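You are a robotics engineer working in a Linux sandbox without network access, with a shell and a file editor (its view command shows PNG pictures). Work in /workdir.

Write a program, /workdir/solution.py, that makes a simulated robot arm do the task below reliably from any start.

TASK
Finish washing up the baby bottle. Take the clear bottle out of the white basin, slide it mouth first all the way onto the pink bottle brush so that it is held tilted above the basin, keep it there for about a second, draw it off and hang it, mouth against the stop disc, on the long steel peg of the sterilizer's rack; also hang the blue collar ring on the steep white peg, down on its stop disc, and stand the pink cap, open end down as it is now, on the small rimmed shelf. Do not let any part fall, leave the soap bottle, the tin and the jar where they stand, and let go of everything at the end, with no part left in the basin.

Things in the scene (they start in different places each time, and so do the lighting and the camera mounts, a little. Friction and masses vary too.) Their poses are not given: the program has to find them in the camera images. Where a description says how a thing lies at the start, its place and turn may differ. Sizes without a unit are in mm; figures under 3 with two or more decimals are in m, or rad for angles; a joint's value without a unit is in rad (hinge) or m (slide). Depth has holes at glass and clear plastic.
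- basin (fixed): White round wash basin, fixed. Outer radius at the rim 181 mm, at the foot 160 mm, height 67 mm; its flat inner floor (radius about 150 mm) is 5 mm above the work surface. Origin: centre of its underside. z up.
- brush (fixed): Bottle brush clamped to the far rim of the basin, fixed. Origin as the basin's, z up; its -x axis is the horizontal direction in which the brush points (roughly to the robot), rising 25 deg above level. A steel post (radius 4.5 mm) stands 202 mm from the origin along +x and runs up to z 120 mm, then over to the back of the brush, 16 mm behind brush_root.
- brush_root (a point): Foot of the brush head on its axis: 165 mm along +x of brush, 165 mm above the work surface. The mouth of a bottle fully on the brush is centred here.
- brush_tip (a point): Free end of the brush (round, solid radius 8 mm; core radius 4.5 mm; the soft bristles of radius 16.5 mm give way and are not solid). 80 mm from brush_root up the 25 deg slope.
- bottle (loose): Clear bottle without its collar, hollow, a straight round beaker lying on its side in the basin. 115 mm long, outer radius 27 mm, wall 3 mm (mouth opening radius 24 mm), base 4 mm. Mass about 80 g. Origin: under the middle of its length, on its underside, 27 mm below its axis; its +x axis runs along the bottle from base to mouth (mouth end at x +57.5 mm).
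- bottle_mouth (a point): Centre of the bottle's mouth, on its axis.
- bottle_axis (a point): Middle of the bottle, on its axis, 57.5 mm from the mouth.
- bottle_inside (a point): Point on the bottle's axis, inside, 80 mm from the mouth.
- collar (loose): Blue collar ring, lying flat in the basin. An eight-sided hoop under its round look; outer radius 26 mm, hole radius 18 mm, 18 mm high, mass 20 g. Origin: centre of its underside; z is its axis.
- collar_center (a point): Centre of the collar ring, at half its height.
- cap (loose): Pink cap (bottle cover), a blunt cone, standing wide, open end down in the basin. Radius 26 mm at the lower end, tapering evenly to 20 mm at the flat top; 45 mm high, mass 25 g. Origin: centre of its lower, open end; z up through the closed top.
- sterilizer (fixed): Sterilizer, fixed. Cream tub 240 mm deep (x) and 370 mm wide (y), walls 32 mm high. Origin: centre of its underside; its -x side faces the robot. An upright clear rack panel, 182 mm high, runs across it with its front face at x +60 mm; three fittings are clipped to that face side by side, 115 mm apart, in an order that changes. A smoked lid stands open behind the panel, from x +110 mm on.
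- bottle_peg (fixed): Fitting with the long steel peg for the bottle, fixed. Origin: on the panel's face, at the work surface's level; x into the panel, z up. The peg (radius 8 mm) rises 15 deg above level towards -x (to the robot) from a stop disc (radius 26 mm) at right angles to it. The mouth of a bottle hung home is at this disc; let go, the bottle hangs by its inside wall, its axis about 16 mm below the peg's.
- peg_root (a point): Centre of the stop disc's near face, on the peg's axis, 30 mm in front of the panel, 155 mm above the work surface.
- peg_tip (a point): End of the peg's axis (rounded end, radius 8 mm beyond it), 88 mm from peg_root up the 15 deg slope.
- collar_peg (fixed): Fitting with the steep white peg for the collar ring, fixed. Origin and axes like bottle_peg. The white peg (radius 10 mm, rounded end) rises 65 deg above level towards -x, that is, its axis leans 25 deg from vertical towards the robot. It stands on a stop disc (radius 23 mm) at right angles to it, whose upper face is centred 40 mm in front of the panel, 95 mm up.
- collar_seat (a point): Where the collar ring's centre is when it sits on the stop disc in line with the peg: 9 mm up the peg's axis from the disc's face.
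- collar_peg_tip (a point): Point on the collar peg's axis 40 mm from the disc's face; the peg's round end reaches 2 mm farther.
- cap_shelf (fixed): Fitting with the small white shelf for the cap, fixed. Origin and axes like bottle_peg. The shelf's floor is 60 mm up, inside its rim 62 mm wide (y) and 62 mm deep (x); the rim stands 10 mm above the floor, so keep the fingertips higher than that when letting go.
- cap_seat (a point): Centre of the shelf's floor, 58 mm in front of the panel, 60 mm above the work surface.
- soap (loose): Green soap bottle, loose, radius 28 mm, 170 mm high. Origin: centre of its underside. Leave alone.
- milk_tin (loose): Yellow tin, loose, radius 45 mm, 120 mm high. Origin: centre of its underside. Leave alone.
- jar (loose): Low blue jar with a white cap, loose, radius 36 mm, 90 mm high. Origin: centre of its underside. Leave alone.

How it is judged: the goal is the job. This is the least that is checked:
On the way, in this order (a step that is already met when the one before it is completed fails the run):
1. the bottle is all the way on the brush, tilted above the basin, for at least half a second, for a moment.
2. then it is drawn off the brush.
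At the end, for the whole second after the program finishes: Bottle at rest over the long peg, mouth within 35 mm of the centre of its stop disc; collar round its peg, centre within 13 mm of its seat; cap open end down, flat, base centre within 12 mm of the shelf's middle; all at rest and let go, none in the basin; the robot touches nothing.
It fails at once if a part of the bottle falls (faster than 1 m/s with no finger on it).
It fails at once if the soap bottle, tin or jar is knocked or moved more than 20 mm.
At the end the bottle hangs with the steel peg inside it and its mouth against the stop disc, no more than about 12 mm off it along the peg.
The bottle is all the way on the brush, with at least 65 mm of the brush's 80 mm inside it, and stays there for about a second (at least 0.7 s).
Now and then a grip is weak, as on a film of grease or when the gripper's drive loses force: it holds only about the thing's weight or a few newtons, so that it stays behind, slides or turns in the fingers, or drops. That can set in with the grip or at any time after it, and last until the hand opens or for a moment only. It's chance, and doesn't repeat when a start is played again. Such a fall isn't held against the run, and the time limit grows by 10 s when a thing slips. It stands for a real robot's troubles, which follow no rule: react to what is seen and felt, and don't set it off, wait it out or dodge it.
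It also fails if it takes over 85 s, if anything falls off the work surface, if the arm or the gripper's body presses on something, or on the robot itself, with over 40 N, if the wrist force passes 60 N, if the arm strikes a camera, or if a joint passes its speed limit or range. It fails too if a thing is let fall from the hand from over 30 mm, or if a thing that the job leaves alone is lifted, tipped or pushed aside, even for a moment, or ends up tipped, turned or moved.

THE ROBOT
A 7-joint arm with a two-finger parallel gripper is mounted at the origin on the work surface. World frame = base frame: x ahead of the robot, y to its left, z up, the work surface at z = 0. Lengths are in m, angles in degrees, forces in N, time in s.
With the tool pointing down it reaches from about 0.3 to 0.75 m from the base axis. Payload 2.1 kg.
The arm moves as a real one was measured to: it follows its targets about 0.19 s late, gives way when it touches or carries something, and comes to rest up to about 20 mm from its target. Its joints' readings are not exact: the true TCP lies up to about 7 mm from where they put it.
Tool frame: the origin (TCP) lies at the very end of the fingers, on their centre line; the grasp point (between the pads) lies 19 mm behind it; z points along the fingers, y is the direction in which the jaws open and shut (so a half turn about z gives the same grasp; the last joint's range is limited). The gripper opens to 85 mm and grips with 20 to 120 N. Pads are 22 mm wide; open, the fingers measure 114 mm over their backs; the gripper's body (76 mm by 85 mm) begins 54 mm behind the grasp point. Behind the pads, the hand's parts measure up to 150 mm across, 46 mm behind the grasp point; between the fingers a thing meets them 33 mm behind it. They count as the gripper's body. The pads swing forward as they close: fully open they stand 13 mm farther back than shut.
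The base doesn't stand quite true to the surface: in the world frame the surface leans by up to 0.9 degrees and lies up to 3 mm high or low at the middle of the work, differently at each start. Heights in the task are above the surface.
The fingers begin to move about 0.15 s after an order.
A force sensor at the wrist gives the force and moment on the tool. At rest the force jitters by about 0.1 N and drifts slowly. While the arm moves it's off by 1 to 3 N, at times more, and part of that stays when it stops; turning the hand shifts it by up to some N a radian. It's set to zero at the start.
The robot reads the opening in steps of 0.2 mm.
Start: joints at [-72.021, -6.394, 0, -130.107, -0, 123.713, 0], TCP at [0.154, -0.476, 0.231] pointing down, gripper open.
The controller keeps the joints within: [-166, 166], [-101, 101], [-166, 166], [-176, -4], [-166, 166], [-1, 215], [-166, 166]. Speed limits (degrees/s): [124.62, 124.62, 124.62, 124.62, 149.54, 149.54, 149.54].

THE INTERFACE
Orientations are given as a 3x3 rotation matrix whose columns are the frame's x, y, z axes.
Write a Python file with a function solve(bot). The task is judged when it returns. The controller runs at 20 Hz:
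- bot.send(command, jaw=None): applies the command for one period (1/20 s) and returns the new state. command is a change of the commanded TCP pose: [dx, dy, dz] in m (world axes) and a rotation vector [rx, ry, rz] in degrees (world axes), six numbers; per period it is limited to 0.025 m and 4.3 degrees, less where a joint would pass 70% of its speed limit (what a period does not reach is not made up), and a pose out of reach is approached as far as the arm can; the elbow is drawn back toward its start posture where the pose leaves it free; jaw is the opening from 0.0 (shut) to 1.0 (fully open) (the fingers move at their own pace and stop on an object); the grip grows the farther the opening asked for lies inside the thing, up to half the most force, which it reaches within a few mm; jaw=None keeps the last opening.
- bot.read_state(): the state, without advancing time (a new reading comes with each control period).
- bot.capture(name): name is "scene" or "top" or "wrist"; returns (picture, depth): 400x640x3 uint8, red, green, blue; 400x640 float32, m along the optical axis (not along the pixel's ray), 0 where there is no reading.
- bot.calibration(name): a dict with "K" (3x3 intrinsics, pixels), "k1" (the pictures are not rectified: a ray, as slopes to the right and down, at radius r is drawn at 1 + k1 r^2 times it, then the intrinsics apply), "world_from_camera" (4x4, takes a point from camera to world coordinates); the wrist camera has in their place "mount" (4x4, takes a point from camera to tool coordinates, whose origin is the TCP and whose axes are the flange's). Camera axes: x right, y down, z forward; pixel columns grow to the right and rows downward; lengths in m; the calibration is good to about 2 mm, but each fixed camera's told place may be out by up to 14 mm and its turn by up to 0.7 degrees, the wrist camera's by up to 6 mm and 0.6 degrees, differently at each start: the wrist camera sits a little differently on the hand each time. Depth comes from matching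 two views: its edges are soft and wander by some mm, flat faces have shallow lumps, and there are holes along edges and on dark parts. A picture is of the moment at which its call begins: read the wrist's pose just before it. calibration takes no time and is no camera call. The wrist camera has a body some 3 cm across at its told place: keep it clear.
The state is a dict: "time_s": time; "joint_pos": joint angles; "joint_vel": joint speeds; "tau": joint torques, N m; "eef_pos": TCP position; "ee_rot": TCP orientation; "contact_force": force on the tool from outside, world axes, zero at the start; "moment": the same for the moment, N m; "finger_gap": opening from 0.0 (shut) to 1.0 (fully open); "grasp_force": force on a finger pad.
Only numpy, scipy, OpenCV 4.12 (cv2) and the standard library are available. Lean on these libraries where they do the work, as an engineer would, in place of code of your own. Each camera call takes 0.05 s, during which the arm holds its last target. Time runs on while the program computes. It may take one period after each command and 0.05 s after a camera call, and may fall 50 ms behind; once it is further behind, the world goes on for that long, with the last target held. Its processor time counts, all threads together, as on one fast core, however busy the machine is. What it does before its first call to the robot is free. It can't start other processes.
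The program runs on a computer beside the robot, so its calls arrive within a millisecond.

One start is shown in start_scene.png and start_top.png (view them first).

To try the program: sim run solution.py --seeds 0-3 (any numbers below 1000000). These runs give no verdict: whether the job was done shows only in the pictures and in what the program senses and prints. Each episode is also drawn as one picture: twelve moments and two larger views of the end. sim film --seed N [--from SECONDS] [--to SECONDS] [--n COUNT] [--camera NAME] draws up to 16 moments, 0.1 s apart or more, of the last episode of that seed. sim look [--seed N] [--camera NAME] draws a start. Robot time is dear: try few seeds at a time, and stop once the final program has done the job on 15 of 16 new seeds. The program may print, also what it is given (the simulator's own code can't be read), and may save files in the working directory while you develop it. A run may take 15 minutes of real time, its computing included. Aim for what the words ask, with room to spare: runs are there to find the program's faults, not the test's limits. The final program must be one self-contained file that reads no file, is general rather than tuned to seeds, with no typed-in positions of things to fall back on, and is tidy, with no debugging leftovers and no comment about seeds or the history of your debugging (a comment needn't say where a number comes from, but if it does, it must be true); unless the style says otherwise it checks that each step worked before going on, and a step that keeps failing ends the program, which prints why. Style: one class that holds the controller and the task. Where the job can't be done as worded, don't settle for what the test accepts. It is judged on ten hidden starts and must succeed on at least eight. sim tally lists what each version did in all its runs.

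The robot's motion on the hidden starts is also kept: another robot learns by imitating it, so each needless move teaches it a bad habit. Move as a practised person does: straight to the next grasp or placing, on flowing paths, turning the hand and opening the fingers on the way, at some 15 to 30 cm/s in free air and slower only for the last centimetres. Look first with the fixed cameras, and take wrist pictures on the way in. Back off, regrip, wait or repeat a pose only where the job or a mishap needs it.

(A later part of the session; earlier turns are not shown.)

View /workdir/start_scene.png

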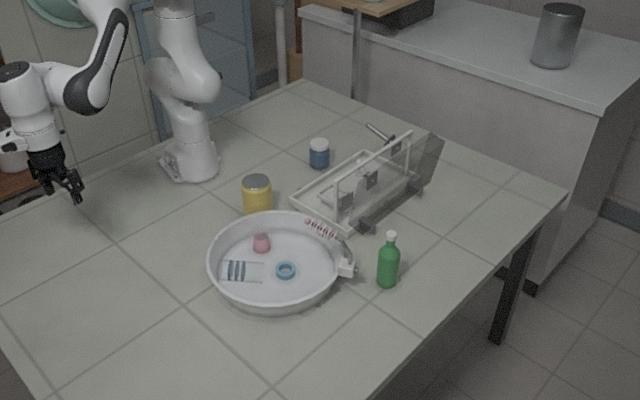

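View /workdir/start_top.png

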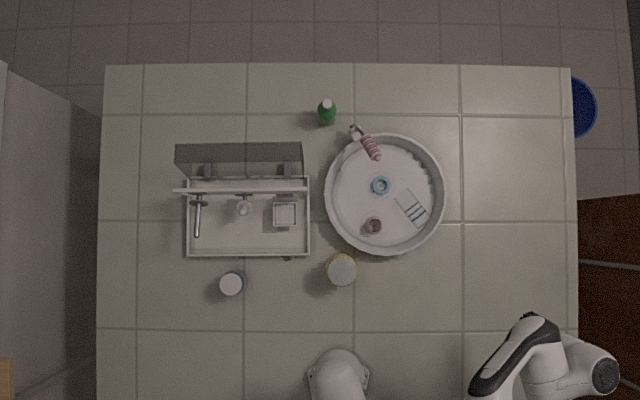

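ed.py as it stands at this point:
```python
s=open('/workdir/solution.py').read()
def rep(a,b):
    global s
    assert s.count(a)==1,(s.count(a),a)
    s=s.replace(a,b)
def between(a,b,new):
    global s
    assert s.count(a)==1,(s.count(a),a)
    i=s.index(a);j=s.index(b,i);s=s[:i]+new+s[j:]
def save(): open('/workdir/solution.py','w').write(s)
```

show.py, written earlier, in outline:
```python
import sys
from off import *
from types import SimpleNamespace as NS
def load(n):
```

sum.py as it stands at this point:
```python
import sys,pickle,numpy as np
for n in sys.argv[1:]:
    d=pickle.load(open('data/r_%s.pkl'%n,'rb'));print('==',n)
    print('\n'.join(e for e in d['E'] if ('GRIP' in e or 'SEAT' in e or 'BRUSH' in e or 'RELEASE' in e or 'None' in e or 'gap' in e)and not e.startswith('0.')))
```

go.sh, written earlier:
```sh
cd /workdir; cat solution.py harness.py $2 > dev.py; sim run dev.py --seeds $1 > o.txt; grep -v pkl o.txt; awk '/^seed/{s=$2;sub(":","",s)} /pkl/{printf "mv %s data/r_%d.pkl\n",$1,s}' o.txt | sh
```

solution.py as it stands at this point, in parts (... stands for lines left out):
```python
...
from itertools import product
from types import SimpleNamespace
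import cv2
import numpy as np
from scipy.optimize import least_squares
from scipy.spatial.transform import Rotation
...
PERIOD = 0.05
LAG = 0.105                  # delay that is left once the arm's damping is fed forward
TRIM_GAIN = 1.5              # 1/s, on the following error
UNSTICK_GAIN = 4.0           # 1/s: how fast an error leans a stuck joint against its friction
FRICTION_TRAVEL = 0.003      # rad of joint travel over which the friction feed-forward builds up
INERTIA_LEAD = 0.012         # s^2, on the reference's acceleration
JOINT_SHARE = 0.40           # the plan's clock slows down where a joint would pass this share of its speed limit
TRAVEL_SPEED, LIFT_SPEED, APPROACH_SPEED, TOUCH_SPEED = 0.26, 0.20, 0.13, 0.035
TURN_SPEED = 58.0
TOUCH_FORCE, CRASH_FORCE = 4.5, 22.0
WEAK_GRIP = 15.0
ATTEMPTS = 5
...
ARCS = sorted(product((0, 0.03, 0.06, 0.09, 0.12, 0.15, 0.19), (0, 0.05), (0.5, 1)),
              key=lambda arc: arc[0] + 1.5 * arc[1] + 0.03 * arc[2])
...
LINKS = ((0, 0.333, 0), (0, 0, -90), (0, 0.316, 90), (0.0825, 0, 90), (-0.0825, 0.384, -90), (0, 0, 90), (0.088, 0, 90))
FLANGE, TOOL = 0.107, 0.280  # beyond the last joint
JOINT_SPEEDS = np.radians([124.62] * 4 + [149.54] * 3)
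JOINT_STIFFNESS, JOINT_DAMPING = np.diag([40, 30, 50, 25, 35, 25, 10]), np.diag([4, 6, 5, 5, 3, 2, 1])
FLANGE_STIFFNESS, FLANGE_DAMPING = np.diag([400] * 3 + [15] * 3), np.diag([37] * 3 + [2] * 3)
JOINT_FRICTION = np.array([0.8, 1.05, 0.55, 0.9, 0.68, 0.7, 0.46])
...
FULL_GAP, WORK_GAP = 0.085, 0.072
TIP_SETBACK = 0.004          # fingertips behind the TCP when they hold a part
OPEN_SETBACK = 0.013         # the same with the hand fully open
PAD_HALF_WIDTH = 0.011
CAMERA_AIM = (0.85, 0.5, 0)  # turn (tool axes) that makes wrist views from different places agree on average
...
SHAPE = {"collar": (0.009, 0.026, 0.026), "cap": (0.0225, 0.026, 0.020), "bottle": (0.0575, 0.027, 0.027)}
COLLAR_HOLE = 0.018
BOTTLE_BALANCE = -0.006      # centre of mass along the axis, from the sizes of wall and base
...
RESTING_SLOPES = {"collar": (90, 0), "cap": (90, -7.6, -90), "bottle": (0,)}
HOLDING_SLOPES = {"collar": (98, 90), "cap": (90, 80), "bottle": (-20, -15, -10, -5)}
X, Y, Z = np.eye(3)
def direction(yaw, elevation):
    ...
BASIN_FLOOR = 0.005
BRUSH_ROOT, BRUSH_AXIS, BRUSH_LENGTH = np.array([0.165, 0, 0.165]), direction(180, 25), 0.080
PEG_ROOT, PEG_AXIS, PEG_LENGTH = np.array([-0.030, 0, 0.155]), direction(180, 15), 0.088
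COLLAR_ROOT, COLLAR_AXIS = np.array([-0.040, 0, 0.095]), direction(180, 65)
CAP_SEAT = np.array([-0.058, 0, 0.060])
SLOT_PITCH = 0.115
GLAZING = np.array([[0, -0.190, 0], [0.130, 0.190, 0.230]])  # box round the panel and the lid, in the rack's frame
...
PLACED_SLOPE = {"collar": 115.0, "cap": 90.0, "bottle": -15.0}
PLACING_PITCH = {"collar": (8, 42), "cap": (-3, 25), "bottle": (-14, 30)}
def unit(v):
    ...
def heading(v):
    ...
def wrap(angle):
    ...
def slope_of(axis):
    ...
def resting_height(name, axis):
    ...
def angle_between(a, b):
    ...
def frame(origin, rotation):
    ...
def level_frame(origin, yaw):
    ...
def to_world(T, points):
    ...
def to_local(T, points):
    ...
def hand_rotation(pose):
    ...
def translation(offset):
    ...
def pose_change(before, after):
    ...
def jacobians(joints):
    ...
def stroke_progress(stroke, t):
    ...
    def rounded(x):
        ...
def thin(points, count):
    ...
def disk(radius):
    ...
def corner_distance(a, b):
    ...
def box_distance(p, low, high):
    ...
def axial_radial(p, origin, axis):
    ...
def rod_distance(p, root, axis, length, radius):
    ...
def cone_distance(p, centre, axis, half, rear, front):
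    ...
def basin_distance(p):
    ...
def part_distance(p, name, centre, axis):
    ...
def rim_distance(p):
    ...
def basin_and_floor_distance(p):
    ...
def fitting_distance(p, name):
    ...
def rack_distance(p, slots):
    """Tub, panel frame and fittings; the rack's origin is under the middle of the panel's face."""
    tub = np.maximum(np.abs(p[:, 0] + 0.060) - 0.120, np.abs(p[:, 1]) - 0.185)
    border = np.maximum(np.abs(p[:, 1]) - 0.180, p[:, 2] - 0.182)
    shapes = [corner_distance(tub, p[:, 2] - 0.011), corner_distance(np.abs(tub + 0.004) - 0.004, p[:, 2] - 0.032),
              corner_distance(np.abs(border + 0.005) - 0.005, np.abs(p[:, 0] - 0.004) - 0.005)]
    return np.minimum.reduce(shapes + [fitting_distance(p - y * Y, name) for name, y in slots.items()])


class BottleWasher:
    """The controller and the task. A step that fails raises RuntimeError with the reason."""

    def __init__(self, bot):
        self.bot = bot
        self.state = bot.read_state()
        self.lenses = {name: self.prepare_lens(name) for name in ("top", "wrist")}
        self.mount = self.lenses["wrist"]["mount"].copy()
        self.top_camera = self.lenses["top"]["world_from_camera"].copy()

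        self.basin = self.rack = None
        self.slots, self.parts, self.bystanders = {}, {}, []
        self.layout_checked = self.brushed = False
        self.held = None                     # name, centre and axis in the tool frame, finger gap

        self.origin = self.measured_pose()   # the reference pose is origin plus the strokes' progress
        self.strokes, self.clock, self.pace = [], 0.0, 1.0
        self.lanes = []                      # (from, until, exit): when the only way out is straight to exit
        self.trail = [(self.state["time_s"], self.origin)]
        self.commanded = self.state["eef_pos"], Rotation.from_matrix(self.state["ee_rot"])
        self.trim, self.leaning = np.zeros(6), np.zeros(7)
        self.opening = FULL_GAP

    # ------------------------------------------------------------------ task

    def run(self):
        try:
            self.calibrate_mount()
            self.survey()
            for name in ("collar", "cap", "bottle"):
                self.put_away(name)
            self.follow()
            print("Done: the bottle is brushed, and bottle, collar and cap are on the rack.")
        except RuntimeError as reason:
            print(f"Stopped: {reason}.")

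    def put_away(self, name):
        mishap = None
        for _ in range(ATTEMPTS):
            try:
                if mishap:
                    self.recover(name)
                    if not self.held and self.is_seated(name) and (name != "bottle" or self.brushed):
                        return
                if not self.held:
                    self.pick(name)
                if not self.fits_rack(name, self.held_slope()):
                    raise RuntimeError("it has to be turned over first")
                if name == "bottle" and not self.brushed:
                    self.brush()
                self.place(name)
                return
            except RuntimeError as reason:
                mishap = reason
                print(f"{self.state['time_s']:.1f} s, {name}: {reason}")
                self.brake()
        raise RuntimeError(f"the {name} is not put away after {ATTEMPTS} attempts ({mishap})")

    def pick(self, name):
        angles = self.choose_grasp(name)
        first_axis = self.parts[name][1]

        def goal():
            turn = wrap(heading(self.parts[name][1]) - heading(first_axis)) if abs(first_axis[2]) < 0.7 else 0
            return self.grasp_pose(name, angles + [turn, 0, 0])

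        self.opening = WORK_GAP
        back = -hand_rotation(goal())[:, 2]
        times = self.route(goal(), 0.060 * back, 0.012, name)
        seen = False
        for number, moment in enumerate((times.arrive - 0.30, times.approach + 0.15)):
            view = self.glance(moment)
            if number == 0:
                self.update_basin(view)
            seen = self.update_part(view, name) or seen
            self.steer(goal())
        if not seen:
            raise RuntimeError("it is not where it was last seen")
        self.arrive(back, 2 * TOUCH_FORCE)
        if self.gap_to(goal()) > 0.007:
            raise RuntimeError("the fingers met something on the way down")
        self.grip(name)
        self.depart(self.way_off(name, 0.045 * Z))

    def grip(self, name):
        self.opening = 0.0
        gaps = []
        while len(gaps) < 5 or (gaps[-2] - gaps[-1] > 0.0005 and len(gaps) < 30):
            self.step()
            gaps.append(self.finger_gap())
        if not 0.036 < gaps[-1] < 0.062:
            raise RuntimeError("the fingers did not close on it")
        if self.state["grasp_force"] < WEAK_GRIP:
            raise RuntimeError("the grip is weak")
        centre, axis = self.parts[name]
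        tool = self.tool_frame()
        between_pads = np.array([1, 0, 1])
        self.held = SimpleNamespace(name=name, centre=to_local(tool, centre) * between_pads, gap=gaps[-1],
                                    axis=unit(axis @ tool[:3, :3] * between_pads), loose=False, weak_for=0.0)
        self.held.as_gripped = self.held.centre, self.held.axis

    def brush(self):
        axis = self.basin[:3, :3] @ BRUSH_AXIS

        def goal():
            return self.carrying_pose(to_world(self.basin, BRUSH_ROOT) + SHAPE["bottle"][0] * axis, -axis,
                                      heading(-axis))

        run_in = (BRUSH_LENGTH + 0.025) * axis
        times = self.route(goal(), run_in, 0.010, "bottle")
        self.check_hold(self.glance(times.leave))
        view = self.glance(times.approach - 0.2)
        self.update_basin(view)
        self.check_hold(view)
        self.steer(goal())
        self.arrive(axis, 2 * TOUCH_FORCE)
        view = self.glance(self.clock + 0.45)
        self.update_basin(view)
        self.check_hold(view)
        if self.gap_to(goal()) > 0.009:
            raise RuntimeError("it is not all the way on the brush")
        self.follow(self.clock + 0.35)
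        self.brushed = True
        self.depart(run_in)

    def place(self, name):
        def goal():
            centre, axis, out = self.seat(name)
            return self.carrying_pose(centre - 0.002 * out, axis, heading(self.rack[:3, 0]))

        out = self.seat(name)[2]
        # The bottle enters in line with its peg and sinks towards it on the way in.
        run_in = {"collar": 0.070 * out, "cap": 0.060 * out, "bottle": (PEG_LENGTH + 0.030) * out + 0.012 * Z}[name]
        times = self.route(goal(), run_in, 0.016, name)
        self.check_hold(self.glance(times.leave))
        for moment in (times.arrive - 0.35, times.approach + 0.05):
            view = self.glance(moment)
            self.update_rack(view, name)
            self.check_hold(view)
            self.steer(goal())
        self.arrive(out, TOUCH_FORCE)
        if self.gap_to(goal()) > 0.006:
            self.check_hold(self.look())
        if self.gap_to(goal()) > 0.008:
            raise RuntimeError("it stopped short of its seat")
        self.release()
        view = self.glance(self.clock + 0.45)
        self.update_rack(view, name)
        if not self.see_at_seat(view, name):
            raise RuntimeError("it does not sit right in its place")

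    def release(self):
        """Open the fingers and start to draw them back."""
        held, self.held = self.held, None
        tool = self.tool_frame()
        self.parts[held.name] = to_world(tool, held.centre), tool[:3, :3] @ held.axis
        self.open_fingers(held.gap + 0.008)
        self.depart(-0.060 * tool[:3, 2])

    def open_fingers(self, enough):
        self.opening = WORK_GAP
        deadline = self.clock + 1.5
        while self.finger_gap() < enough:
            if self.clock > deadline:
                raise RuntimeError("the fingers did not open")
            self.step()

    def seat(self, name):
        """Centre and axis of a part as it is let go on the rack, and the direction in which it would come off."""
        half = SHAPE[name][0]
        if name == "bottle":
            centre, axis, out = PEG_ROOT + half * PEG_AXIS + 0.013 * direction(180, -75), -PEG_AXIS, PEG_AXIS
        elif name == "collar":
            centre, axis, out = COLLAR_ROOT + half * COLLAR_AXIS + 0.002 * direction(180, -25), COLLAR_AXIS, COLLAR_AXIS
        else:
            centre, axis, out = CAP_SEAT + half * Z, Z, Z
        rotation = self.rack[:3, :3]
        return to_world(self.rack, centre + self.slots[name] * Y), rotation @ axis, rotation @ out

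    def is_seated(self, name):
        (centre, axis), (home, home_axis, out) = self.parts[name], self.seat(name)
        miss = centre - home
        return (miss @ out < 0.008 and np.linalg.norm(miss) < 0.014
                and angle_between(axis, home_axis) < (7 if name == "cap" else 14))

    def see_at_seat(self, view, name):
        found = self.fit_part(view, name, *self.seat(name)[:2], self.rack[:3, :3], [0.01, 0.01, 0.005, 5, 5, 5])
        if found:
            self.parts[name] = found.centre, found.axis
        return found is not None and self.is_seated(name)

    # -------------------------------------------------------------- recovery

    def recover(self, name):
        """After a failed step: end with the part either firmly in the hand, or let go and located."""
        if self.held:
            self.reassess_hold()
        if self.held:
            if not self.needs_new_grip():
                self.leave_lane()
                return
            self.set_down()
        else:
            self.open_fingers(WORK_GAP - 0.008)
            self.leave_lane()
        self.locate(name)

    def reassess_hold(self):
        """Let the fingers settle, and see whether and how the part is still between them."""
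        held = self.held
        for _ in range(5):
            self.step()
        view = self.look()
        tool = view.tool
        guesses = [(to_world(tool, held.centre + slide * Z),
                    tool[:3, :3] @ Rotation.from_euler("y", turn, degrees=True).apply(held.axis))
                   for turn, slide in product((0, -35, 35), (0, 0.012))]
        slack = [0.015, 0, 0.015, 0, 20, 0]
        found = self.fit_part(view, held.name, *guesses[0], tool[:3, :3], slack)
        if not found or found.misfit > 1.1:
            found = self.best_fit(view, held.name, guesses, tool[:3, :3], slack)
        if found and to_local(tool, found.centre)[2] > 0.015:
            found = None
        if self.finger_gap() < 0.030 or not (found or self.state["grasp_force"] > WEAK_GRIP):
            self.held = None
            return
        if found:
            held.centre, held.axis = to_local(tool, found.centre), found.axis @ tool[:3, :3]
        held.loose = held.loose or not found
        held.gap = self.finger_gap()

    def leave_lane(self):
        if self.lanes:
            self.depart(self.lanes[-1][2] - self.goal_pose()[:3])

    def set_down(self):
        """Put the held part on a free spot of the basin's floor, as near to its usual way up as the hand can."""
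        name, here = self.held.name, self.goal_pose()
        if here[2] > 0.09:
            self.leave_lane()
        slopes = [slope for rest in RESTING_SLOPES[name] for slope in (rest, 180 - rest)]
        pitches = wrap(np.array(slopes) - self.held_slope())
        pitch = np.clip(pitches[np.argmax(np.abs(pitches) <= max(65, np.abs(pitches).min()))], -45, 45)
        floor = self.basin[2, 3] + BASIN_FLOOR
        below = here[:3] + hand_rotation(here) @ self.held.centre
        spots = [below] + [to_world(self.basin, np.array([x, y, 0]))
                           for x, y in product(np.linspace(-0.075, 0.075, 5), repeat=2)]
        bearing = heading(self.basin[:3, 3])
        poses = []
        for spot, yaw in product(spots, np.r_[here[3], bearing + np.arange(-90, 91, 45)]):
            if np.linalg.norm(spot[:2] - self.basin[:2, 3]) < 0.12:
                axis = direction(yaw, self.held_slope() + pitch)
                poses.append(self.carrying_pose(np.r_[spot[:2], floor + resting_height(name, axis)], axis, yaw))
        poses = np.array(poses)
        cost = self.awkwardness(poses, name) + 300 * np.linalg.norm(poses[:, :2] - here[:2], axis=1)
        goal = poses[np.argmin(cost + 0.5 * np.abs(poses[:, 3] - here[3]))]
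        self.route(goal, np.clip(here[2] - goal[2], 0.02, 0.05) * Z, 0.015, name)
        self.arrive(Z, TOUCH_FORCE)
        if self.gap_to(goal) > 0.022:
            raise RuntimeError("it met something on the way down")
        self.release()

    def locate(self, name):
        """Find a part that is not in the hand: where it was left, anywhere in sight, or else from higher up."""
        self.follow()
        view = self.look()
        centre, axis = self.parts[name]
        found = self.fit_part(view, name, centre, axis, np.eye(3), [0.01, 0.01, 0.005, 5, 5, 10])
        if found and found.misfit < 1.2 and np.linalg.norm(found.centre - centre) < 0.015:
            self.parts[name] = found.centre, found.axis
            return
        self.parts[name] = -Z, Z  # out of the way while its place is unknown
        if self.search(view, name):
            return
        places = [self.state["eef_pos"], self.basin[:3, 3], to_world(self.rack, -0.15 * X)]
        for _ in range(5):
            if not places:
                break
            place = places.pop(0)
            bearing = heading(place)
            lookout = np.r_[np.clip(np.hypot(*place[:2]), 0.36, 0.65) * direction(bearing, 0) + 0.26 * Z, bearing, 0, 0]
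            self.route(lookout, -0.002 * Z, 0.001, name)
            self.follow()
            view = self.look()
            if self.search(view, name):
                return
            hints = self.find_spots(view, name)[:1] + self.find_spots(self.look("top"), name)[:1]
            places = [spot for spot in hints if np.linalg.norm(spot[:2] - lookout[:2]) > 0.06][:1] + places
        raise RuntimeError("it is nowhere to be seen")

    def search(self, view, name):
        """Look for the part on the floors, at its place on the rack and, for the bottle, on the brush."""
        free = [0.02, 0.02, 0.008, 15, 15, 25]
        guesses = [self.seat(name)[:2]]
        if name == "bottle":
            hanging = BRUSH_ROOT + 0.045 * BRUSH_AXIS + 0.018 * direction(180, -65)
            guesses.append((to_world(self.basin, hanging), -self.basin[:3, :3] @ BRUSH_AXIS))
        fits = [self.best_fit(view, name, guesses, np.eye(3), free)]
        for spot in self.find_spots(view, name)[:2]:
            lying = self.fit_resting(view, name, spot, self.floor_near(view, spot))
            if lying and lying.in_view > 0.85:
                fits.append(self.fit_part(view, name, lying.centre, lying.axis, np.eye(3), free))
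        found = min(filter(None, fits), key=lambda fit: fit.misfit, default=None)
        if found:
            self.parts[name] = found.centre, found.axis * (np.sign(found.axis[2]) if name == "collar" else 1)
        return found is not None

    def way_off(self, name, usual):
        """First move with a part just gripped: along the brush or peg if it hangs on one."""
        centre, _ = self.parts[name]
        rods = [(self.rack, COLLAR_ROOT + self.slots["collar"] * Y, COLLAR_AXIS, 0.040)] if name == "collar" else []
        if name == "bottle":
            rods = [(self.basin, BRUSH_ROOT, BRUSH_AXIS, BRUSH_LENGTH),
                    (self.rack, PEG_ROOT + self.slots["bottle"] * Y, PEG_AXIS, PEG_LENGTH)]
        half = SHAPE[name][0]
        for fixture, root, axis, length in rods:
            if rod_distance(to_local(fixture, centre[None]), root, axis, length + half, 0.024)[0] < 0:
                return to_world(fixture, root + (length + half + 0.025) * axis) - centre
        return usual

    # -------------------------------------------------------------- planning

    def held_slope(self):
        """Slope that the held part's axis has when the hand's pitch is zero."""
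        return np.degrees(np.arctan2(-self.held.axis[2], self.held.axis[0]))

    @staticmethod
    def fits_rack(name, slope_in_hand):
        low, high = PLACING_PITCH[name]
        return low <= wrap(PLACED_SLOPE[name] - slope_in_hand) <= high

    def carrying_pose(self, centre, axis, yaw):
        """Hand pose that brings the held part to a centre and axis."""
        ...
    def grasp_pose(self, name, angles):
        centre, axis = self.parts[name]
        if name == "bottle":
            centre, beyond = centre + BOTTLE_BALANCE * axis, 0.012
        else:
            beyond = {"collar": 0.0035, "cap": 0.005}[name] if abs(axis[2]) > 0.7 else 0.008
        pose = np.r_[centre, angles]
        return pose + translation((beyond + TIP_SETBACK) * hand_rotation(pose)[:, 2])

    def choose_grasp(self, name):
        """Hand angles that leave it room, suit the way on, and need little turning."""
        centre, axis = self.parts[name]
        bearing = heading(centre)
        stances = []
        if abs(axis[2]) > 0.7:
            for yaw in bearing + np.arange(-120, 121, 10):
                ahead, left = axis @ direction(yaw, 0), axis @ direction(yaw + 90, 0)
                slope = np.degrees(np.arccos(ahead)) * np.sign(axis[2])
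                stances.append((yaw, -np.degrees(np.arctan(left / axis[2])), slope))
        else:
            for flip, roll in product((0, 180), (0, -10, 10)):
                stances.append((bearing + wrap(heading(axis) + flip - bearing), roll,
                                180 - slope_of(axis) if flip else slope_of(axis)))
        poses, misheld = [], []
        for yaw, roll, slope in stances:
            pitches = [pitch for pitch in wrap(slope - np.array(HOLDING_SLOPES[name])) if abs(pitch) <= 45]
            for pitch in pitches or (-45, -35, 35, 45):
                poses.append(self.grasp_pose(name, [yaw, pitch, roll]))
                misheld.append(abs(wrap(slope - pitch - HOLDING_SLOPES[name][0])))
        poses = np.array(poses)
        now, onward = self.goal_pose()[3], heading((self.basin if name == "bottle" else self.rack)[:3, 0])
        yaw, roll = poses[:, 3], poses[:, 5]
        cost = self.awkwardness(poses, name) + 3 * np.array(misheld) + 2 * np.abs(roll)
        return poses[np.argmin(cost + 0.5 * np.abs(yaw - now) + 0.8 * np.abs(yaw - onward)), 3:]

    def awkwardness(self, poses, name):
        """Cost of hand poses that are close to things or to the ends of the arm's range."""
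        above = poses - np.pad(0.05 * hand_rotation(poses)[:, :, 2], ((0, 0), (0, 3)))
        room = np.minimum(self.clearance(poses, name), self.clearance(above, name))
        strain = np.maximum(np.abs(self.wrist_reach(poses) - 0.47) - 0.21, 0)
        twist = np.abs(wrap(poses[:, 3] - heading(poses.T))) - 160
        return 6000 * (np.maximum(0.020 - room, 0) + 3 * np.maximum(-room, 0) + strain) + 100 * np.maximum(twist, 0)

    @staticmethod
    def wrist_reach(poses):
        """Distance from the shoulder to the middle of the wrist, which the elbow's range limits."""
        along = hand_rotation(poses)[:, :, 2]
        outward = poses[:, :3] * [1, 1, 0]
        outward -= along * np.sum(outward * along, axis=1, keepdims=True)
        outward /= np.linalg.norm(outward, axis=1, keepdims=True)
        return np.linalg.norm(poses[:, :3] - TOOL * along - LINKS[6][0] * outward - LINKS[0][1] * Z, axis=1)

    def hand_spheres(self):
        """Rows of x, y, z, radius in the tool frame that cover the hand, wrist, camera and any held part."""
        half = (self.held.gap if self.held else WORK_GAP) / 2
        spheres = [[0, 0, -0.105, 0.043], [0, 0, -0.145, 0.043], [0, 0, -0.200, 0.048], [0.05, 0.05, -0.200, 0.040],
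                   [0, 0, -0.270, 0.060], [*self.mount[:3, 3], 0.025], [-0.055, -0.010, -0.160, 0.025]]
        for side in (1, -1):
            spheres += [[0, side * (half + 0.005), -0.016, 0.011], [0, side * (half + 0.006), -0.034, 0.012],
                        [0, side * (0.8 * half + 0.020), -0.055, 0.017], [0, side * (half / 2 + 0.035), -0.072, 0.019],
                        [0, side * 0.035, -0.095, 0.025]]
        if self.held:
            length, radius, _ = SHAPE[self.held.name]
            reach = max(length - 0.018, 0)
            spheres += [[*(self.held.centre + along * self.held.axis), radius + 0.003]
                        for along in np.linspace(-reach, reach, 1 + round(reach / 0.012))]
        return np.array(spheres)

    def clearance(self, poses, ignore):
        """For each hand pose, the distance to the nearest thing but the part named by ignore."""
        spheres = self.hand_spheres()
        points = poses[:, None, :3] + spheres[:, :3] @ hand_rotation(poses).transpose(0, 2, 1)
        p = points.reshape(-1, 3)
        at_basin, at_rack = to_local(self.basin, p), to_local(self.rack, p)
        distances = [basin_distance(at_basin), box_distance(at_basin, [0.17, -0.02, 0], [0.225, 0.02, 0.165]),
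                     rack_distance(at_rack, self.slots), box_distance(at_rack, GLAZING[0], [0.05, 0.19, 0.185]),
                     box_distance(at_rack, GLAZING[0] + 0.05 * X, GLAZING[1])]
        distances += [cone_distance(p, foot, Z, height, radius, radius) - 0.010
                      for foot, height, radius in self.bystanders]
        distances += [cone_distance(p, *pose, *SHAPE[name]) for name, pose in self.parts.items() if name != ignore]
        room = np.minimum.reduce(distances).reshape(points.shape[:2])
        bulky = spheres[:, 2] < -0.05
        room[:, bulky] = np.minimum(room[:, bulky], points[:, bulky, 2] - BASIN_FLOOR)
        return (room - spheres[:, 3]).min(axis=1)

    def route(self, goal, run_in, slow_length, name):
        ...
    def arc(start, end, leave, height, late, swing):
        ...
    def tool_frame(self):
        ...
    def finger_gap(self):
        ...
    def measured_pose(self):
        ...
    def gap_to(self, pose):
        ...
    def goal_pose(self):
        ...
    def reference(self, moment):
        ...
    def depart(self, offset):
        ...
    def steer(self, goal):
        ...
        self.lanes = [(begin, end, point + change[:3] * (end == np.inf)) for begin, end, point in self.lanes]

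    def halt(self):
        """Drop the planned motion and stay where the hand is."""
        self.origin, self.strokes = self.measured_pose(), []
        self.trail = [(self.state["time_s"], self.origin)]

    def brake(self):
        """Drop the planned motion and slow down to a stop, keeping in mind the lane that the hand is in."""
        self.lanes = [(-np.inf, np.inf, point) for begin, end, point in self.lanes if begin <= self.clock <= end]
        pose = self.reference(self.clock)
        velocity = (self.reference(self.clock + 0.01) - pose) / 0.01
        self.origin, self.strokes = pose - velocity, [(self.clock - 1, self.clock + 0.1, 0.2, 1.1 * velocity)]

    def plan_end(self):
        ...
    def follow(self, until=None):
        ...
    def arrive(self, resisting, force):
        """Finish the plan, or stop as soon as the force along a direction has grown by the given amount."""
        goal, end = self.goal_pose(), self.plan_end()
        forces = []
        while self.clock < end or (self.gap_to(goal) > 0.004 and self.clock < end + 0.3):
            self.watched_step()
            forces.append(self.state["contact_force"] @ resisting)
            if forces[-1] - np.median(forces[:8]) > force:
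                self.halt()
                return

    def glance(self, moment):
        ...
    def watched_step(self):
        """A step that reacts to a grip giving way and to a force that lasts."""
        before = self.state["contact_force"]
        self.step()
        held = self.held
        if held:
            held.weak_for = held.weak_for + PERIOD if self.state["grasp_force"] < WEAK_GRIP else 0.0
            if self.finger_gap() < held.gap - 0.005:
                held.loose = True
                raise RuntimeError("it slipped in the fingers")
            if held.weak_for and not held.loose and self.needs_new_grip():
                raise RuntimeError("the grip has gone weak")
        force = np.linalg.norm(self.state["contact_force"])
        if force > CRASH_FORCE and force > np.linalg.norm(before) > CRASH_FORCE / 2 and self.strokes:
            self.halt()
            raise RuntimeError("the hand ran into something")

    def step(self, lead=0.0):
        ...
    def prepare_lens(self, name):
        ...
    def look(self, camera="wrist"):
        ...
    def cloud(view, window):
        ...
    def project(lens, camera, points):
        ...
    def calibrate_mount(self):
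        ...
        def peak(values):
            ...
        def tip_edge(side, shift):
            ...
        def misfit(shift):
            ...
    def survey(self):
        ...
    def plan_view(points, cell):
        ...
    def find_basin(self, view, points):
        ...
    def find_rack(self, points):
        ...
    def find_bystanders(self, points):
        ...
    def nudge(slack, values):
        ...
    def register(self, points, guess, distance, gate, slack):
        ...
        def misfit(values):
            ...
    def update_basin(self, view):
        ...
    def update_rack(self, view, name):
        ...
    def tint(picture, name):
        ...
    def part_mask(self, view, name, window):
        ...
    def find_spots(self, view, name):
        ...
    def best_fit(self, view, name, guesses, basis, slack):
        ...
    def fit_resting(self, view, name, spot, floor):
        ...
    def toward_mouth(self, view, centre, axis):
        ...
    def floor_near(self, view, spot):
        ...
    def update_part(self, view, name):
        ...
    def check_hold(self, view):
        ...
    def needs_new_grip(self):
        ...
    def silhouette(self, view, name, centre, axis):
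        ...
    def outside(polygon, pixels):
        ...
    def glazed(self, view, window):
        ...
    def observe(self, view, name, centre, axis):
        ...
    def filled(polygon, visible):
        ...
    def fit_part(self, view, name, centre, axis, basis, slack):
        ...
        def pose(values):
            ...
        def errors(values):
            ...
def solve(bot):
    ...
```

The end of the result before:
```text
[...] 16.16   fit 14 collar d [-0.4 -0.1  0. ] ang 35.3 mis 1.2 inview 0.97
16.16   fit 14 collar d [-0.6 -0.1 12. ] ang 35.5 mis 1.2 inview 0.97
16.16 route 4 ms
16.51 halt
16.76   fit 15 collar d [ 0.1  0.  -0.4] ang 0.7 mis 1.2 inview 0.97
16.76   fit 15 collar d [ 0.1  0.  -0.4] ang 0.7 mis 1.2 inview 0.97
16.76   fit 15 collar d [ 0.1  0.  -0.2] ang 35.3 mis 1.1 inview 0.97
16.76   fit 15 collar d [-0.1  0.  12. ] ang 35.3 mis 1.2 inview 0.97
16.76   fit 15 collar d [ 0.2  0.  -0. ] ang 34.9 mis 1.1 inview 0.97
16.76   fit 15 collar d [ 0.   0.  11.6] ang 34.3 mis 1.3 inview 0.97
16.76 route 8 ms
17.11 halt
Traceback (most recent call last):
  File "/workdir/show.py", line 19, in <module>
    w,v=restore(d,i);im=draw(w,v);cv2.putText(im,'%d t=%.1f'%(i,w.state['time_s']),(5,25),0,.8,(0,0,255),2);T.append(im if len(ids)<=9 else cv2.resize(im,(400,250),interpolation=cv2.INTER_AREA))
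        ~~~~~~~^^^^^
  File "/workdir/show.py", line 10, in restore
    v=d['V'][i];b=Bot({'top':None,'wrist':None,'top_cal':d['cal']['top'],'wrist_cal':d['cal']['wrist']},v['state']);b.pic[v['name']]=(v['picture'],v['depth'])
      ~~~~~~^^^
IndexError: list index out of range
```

```bash
cd /workdir; export OMP_NUM_THREADS=1 OPENBLAS_NUM_THREADS=1; cp solution.py v_before.py; python3 off.py | cut -d' ' -f5- > off_before.txt; cat off_before.txt; python3 - <<'E'
import pickle,numpy as np
d=pickle.load(open('data/r_22.pkl','rb'))
print([(round(s['time_s'],2),round(float(s['grasp_force']),1),round(s['finger_gap']*85,1),round(s['eef_pos'][2]*1000)) for _,s,_ in d['L'] if 3.9<s['time_s']<5.3])
d=pickle.load(open('data/r_21.pkl','rb'))
print([(round(s['time_s'],2),round(float(np.linalg.norm(s['contact_force']))),round(s['eef_pos'][2]*1000)) for _,s,_ in d['L'] if 11.4<s['time_s']<12.8])
E
```

```text
[ 434.5 -233.5] -16 [590.1 302.9] 9 -80 4 [17.3 -8.   0. ] 21 0.36 | [-16.6  10.    0. ] 22 0.39 | [-80.1  20.    0. ] 20 0.30 | 
[ 536.6 -107.8] 31 [558.7 288.9] 12 37 4 [38. -8.  0.] 21 0.48 | [9. 0. 0.] 24 0.35 | [36.8 20.   0. ] 47 0.43 | 
[ 491.5 -222.4] -15 [647.8 223.3] 4 -57 4 [-52.1  -8.    0. ] 21 0.44 | [-33.3   0.    0. ] 18 0.47 | [-57.  20.   0.] 21 0.31 | 
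[ 511.4 -131.1] 18 [602.8 295.4] 15 22 4 [15.4 -8.   0. ] 20 0.45 | [7.4 0.  0. ] 27 0.34 | [21.9 20.   0. ] 47 0.40 | 
[ 513.5 -125.5] 12 [527.8 365.3] 10 -13 4 [ 6.3 -8.   0. ] 22 0.45 | [ 8.6 10.   0. ] 20 0.42 | [-12.7  20.    0. ] 29 0.28 | 
[ 504.3 -102.3] 0 [578.1 326.8] 9 -31 4 [-14.6  -8.    0. ] 20 0.38 | [9.3 0.  0. ] 31 0.37 | [-31.  20.   0.] 47 0.37 | 
[ 493.6 -220.2] 2 [559.6 227.8] 12 46 4 [15.4 -8.   0. ] 23 0.45 | [ 7.3 10.   0. ] 22 0.44 | [46.3 20.  10. ] 5 0.37 | 
[ 436.3 -274. ] -11 [649.2 164.1] -2 -41 4 [-0.8 -8.   0. ] 25 0.42 | [-7.4  0.   0. ] 20 0.34 | [-41.1  20.    0. ] 47 0.38 | 
[ 458.9 -255.4] 5 [592.3 225.4] -5 -24 4 [ 0.3 -8.   0. ] 18 0.45 | [-8.  0.  0.] 31 0.34 | [-24.4  20.    0. ] 47 0.37 | 
[ 522.1 -181.1] 14 [589.7 344.7] 15 -44 4 [-36.7  -8.    0. ] 23 0.40 | [2.3 0.  0. ] 20 0.48 | [-43.7  20.  -10. ] 19 0.37 | 
[ 521.7 -165.2] -3 [563.4 325.2] 7 -26 3 [ 4.3 -8.   0. ] 31 0.43 | [-20.6   0.    0. ] 22 0.38 | [-25.6  20.    0. ] 47 0.40 | 
[ 495.  -119.6] -16 [593.6 315.8] 9 -12 4 [ 4.1 -8.   0. ] 20 0.40 | [-13.  10.   0.] 19 0.41 | [-12.  20. -10.] 24 0.28 | 
[ 446.2 -262.3] -29 [557.2 169.2] -2 -21 4 [-53.7  -8.    0. ] 24 0.38 | [-6.8  0.   0. ] 48 0.36 | [-21.5  20.    0. ] 44 0.38 | 
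[ 549.6 -190.5] -4 [603.5 359.7] 11 39 4 [11.4 -8.   0. ] 22 0.49 | [-16.9  10.    0. ] 26 0.47 | [39.1 20.  10. ] 13 0.40 | 
[ 491.3 -217.1] 13 [655.7 286.6] 11 -43 4 [ 5.9 -8.   0. ] 21 0.46 | [-1.4  0.   0. ] 24 0.35 | [-42.7  20.    0. ] 47 0.39 | 
[ 501.  -111.7] -1 [635.3 313.5] 12 44 4 [ 7.3 -8.   0. ] 21 0.41 | [-5.2  0.   0. ] 21 0.35 | [43.8 20.   0. ] 19 0.41 | 
[(3.92, 63.9, 48.8, 9), (3.98, 63.9, 48.8, 10), (4.03, 63.9, 48.8, 11), (4.08, 63.4, 48.8, 10), (4.12, 50.5, 49.1, 10), (4.17, 9.1, 50.0, 11), (4.22, 4.2, 50.0, 12), (4.28, 3.5, 50.2, 14), (4.33, 3.4, 50.2, 18), (4.38, 3.4, 50.2, 23), (4.42, 3.3, 50.2, 29), (4.47, 3.3, 50.2, 36), (4.53, 3.3, 50.2, 44), (4.58, 3.3, 50.2, 52), (4.62, 3.3, 50.2, 59), (4.67, 3.3, 50.2, 64), (4.72, 3.3, 50.2, 67), (4.83, 3.3, 50.2, 68), (4.88, 3.3, 50.2, 68), (4.92, 3.3, 50.2, 67), (4.97, 3.3, 50.2, 67), (5.03, 3.3, 50.2, 66), (5.08, 3.3, 50.2, 65), (5.12, 3.3, 50.2, 65), (5.17, 3.3, 50.2, 64), (5.22, 3.3, 50.2, 64), (5.28, 3.3, 50.2, 64)]
[(11.45, 1, 206), (11.5, 2, 196), (11.55, 1, 187), (11.6, 2, 177), (11.65, 66, 168), (11.7, 13, 170), (11.75, 39, 169), (11.8, 32, 169), (11.85, 44, 169), (11.9, 22, 170), (11.95, 12, 170), (12.0, 7, 171), (12.05, 7, 171), (12.1, 7, 171), (12.15, 8, 171), (12.25, 8, 171), (12.3, 8, 171), (12.35, 5, 171), (12.4, 4, 172), (12.45, 5, 172), (12.5, 4, 172), (12.55, 2, 172), (12.6, 2, 171), (12.65, 1, 170), (12.7, 1, 169), (12.75, 1, 168)]
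```

```bash
cd /workdir; export OMP_NUM_THREADS=1 OPENBLAS_NUM_THREADS=1; python3 - <<'E'
from ed import *
rep("""        times = self.route(goal(), 0.060 * back, 0.012, name)
""","""        times = self.route(goal(), (0.060 if abs(angles[1]) < 25 else 0.120) * back, 0.012, name)
""")
rep("0.036 < gaps[-1] < 0.062","0.036 < gaps[-1] < 0.056")
rep("""            beyond = {"collar": 0.0035, "cap": 0.005}[name] if abs(axis[2]) > 0.7 else 0.008
        pose = np.r_[centre, angles]
        return pose + translation((beyond + TIP_SETBACK) * hand_rotation(pose)[:, 2])
""","""            beyond = {"collar": 0.0035, "cap": 0.005}[name] if abs(axis[2]) > 0.7 else 0.008
        pose = np.r_[centre, angles]
        across, _, along = hand_rotation(pose).T
        over_floor = resting_height(name, axis) - PAD_HALF_WIDTH * abs(across[2]) - 0.003
        return pose + translation((min(beyond, over_floor / -along[2]) + TIP_SETBACK) * along)
""")
between("        poses, misheld = [], []\n","    @staticmethod\n    def wrist_reach",'''        options = []
        for yaw, roll, slope in stances:
            pitches = [pitch for pitch in wrap(slope - np.array(HOLDING_SLOPES[name])) if abs(pitch) <= 45]
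            for pitch in pitches + [-45, -30, 30, 45]:
                # A hold that does not suit the rack means setting the part down and taking it again.
                detour = 0 if self.fits_rack(name, slope - pitch) else 200
                options.append((yaw, pitch, roll, 3 * abs(wrap(slope - pitch - HOLDING_SLOPES[name][0])) + detour))
        yaw, _, roll, misheld = np.transpose(options)
        poses = np.array([self.grasp_pose(name, option[:3]) for option in options])
        room = self.room_to_work(poses, name)
        now, onward = self.goal_pose()[3], heading((self.basin if name == "bottle" else self.rack)[:3, 0])
        turning = 2 * np.abs(roll) + 0.5 * np.abs(yaw - now) + 0.8 * np.abs(yaw - onward)
        best = np.argmin(self.awkwardness(poses, room) + misheld + turning + 1000 * (room < -0.005))
        if room[best] < -0.005:
            raise RuntimeError("it lies where the hand has no room to grip it")
        return poses[best, 3:]

    def room_to_work(self, poses, name):
        """Least clearance at each hand pose, with the fingers open and closed, and on the way in to it."""
        before = poses - np.pad(0.05 * hand_rotation(poses)[:, :, 2], ((0, 0), (0, 3)))
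        return np.minimum.reduce([self.clearance(poses, name), self.clearance(before, name),
                                  self.clearance(poses, name, 2 * SHAPE[name][1]) + 0.010])

    def awkwardness(self, poses, room):
        """Cost of hand poses that are close to things or to the ends of the arm's range."""
        strain = np.maximum(np.abs(self.wrist_reach(poses) - 0.47) - 0.21, 0)
        twist = np.abs(wrap(poses[:, 3] - heading(poses.T))) - 160
        return 6000 * (np.maximum(0.020 - room, 0) + 3 * np.maximum(-room, 0) + strain) + 100 * np.maximum(twist, 0)

''')
rep("""        cost = self.awkwardness(poses, name) + 300 * np.linalg.norm(poses[:, :2] - here[:2], axis=1)
        goal = poses[np.argmin(cost + 0.5 * np.abs(poses[:, 3] - here[3]))]
""","""        way = 300 * np.linalg.norm(poses[:, :2] - here[:2], axis=1) + 0.5 * np.abs(poses[:, 3] - here[3])
        goal = poses[np.argmin(self.awkwardness(poses, self.room_to_work(poses, name)) + way)]
""")
rep("self.clearance(poses, name, 2 * SHAPE[name][1]) + 0.010])","self.clearance(poses, name, 2 * SHAPE[name][1])])")
rep("def hand_spheres(self):","def hand_spheres(self, gap):")
rep("half = (self.held.gap if self.held else WORK_GAP) / 2","half = (self.held.gap if self.held else gap) / 2")
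rep("def clearance(self, poses, ignore):","def clearance(self, poses, ignore, gap=WORK_GAP):")
rep("spheres = self.hand_spheres()","spheres = self.hand_spheres(gap)")
rep("""            self.halt()
            raise RuntimeError("the hand ran into something")
""","""            self.back_off()
            raise RuntimeError("the hand ran into something")
""")
rep("""    def brake(self):""",'''    def back_off(self):
        """Give way to a force: stop, and go back a little along the way that the hand came."""
        earlier = self.trail[0][1]
        self.halt()
        self.trim[:] = 0
        retreat = earlier - self.origin + translation(0.004 * unit(self.state["contact_force"]))
        self.strokes = [(self.clock, self.clock + 0.35, 0.1, retreat)]
        while self.strokes:
            self.step()

    def brake(self):''')
rep("if found and found.misfit < 1.2 and np.linalg.norm","if found and found.misfit < 1.2 and found.in_view > 0.5 and np.linalg.norm")
save()
E
python3 off.py | cut -d' ' -f5- > off_after.txt; diff off_before.txt off_after.txt; cat > t28.py <<'E'
from show import *
for n,i in ((21,7),(22,13)):
    d=load(n);w,v=restore(d,i);print(S.to_local(w.rack,w.parts['collar'][0])*1000,w.slots)
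    w.origin=np.r_[.45,0,.22,0,0,0]
    t=time.process_time()
    try:
        g=w.choose_grasp('collar');print(time.process_time()-t);p=w.grasp_pose('collar',g);print(g,w.room_to_work(p[None],'collar')*1000)
        w.route(p,-(0.06 if abs(g[1])<25 else .12)*S.hand_rotation(p)[:,2],.012,'collar')
        P=np.array([w.reference(t) for t in np.linspace(0,w.plan_end(),30)]);print(w.clearance(P,'collar')*1000)
    except RuntimeError as e:print(e)
E
python3 t28.py
```

```text
5c5
< [ 513.5 -125.5] 12 [527.8 365.3] 10 -13 4 [ 6.3 -8.   0. ] 22 0.45 | [ 8.6 10.   0. ] 20 0.42 | [-12.7  20.    0. ] 29 0.28 | 
---
> [ 513.5 -125.5] 12 [527.8 365.3] 10 -13 4 [ 6.3 -8.   0. ] 22 0.45 | [-1.4 10.   0. ] 27 0.42 | [-12.7  20.    0. ] 29 0.28 | 
[ -42.9 -124.8   16.9] {'cap': 0, 'collar': 0.115, 'bottle': -0.115}
0.01339291499999995
[47.1 30.   0. ] [1.9]
[88.4 87.7 85.7 83.4 82.  81.5 81.4 81.5 78.8 72.6 64.6 53.6 40.  24.7 12.9 11.8  9.2  8.2  6.9  4.2  3.7  2.6  5.1  8.3  5.4  2.   2.2  3.3  2.2  1.9]
[-134.3 -151.8   20.9] {'cap': 0.115, 'collar': 0, 'bottle': -0.115}
it lies where the hand has no room to grip it
```

```bash
cd /workdir; export OMP_NUM_THREADS=1 OPENBLAS_NUM_THREADS=1; python3 simtask.py "[{}]" | tail -5; sh go.sh 21 x2.py; python3 sum.py 21 | grep -v None
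```

```text
{} [1.2, 2.52, 0.82, -0.58, 2.45, 6.44, 28.83, 15.07, 0.25]
seed 21: ran (30.87 s, 0.38 s of it while the program computed)
  peaks (forces smoothed over 0.04 s; joint_speed as a share of its limit): {'wrist_N': 8.21, 'joint_speed': 0.66}
  printed:
    7.4 s, collar: it slipped in the fingers
    11.4 s, collar: it has to be turned over first
    18.8 s, collar: it has to be turned over first
    24.0 s, collar: it has to be turned over first
    29.3 s, collar: it has to be turned over first
    Stopped: the collar is not put away after 5 attempts (it has to be turned over first).
seed 21 drawn, picture: /workdir/pics/film_53_21.png
1 run
== 21
4.59 GRIP collar [57.9 -8.   0. ] err [ 1.4 -0.2  0.3] [ 0.2 -0.  -0.1] F [-1.   0.1  0.2]
4.99  gap 50.5 force 62.2 [ 0.6 -0.  -5.5]
6.89 SEAT INJECT drop collar [387.4 -78.9 195.9]
10.98 GRIP collar [48.  30.   1.5] err [ 0.5 -1.4 -1.4] [-0.  -0.1 -0.3] F [-0.6  0.6 -0. ]
11.38  gap 48.9 force 61.3 [-1.  -0.  -3.9]
15.03 RELEASE err [ -22.1 -505.3   -3.7] [-0.1  1.7 -1.4] F [-1.   0.5  4.2] [ 0.8  0.  -5.1] 58.8
18.38 GRIP collar [35.7 30.   0.6] err [-0.1 -0.6 -0.1] [-0.1 -0.1  0. ] F [-0.1  0.3 -0. ]
18.78  gap 50.5 force 62.2 [-1.1 -0.  -3.7]
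20.38 RELEASE err [-0.6  0.7  1.5] [ 0.1  2.1 -0.5] F [-0.5  0.4  0.3] [ 1.  -0.  -3.7] 57.7
23.63 GRIP collar [35.9 30.   0.6] err [-0.3 -0.7 -0.2] [-0.  -0.1  0. ] F [-0.2  0.5  0. ]
24.03  gap 50.5 force 62.2 [-1.4 -0.  -4. ]
25.63 RELEASE err [-0.3  0.9  1.4] [ 0.1  2.1 -0.5] F [-0.2  0.5  0.1] [ 0.8  0.  -3.8] 57.9
28.88 GRIP collar [35.9 30.   1.1] err [-0.4 -0.6 -0.1] [-0.  -0.1  0. ] F [-0.2  0.2 -0.1]
29.28  gap 50.5 force 62.2 [-1.4 -0.  -3.8]
```

```bash
cd /workdir; export OMP_NUM_THREADS=1 OPENBLAS_NUM_THREADS=1; python3 show.py 21 4,8,9,10,11,12 | grep -v None | sed -n 8,40p; python3 - <<'E'
from show import *
d=load(21)
for i in (10,11,12):
    w,v=restore(d,i);c,a=w.parts['collar'];print(S.to_local(w.basin,c)*1000,a,S.heading(w.basin[:3,0]))
P=np.array([w.grasp_pose('collar',[y,-8,0]) for y in range(-120,121,15)]);print(w.room_to_work(P,'collar')*1000,w.wrist_reach(P)*1000)
E
```

View /workdir/pics/w.png

```text
4.59 GRIP collar [57.9 -8.   0. ] err [ 1.4 -0.2  0.3] [ 0.2 -0.  -0.1] F [-1.   0.1  0.2]
4.99  gap 50.5 force 62.2 [ 0.6 -0.  -5.5]
4.99 route 26 ms
5.54   fit 4 collar d [0.4 0.7 1.4] ang 1.2 mis 0.6 inview 0.87
6.89 SEAT INJECT drop collar [387.4 -78.9 195.9]
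8.39   fit 6 collar d [0.8 0.8 0. ] ang 0.0 mis 0.7 inview 1.04
8.39   fit 6 collar d [-0.1  0.2  0.3] ang 2.3 mis 0.6 inview 1.03
8.39 route 8 ms
9.13   basin 7 [ 0.   0.  -1.5]
9.13   fit 7 collar d [-0.4  1.4  0. ] ang 0.0 mis 0.7 inview 1.05
9.83   fit 8 collar d [1.1 2.2 0. ] ang 0.0 mis 0.6 inview 1.02
10.98 GRIP collar [48.  30.   1.5] err [ 0.5 -1.4 -1.4] [-0.  -0.1 -0.3] F [-0.6  0.6 -0. ]
11.38  gap 48.9 force 61.3 [-1.  -0.  -3.9]
11.63   fit 9 collar d [0.6 0.6 1.9] ang 0.9 mis 0.3 inview 0.84
11.63 route 24 ms
15.03 halt
15.03 RELEASE err [ -22.1 -505.3   -3.7] [-0.1  1.7 -1.4] F [-1.   0.5  4.2] [ 0.8  0.  -5.1] 58.8
16.23   fit 10 collar d [-0.3  0.1 -1.1] ang 4.2 mis 0.5 inview 1.02
16.23 route 4 ms
16.58   basin 11 [1.9 0.7 1.2]
16.58   fit 11 collar d [-0.2  0.1  0. ] ang 0.0 mis 0.7 inview 1.02
17.23   fit 12 collar d [-0.2  1.2  0. ] ang 0.0 mis 0.7 inview 1.03
18.38 GRIP collar [35.7 30.   0.6] err [-0.1 -0.6 -0.1] [-0.1 -0.1  0. ] F [-0.1  0.3 -0. ]
18.78  gap 50.5 force 62.2 [-1.1 -0.  -3.7]
19.03   fit 13 collar d [1.5 1.1 1. ] ang 2.1 mis 0.3 inview 0.86
19.03 route 4 ms
20.38 RELEASE err [-0.6  0.7  1.5] [ 0.1  2.1 -0.5] F [-0.5  0.4  0.3] [ 1.  -0.  -3.7] 57.7
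21.58   fit 14 collar d [-0.6 -0.1 -1.1] ang 3.0 mis 0.5 inview 1.02
21.58 route 0 ms
21.83   basin 15 [ 0.7 -0.1 -0.2]
21.83   fit 15 collar d [-0.2 -0.   0. ] ang 0.0 mis 0.7 inview 1.02
22.48   fit 16 collar d [-1.   0.9  0. ] ang 0.0 mis 0.8 inview 1.03
23.63 GRIP collar [35.9 30.   0.6] err [-0.3 -0.7 -0.2] [-0.  -0.1  0. ] F [-0.2  0.5  0. ]
[75.4 -0.2 14.2] [0.1 0.  1. ] -20.403353966157805
[73.6 -1.5 13.3] [0. 0. 1.] -20.403353966157805
[72.9 -0.4 13. ] [0. 0. 1.] -20.403353966157805
[-19.7 -23.6 -28.1 -32.9 -37.8 -42.8 -47.3 -48.4 -44.9 -40.  -35.1 -30.2 -25.6 -21.4 -17.7 -14.6 -12.2] [511.5 520.9 529.4 536.4 541.6 544.6 545.1 543.2 539.  532.7 524.7 515.7 506.1 496.7 488.  480.8 475.5]
```

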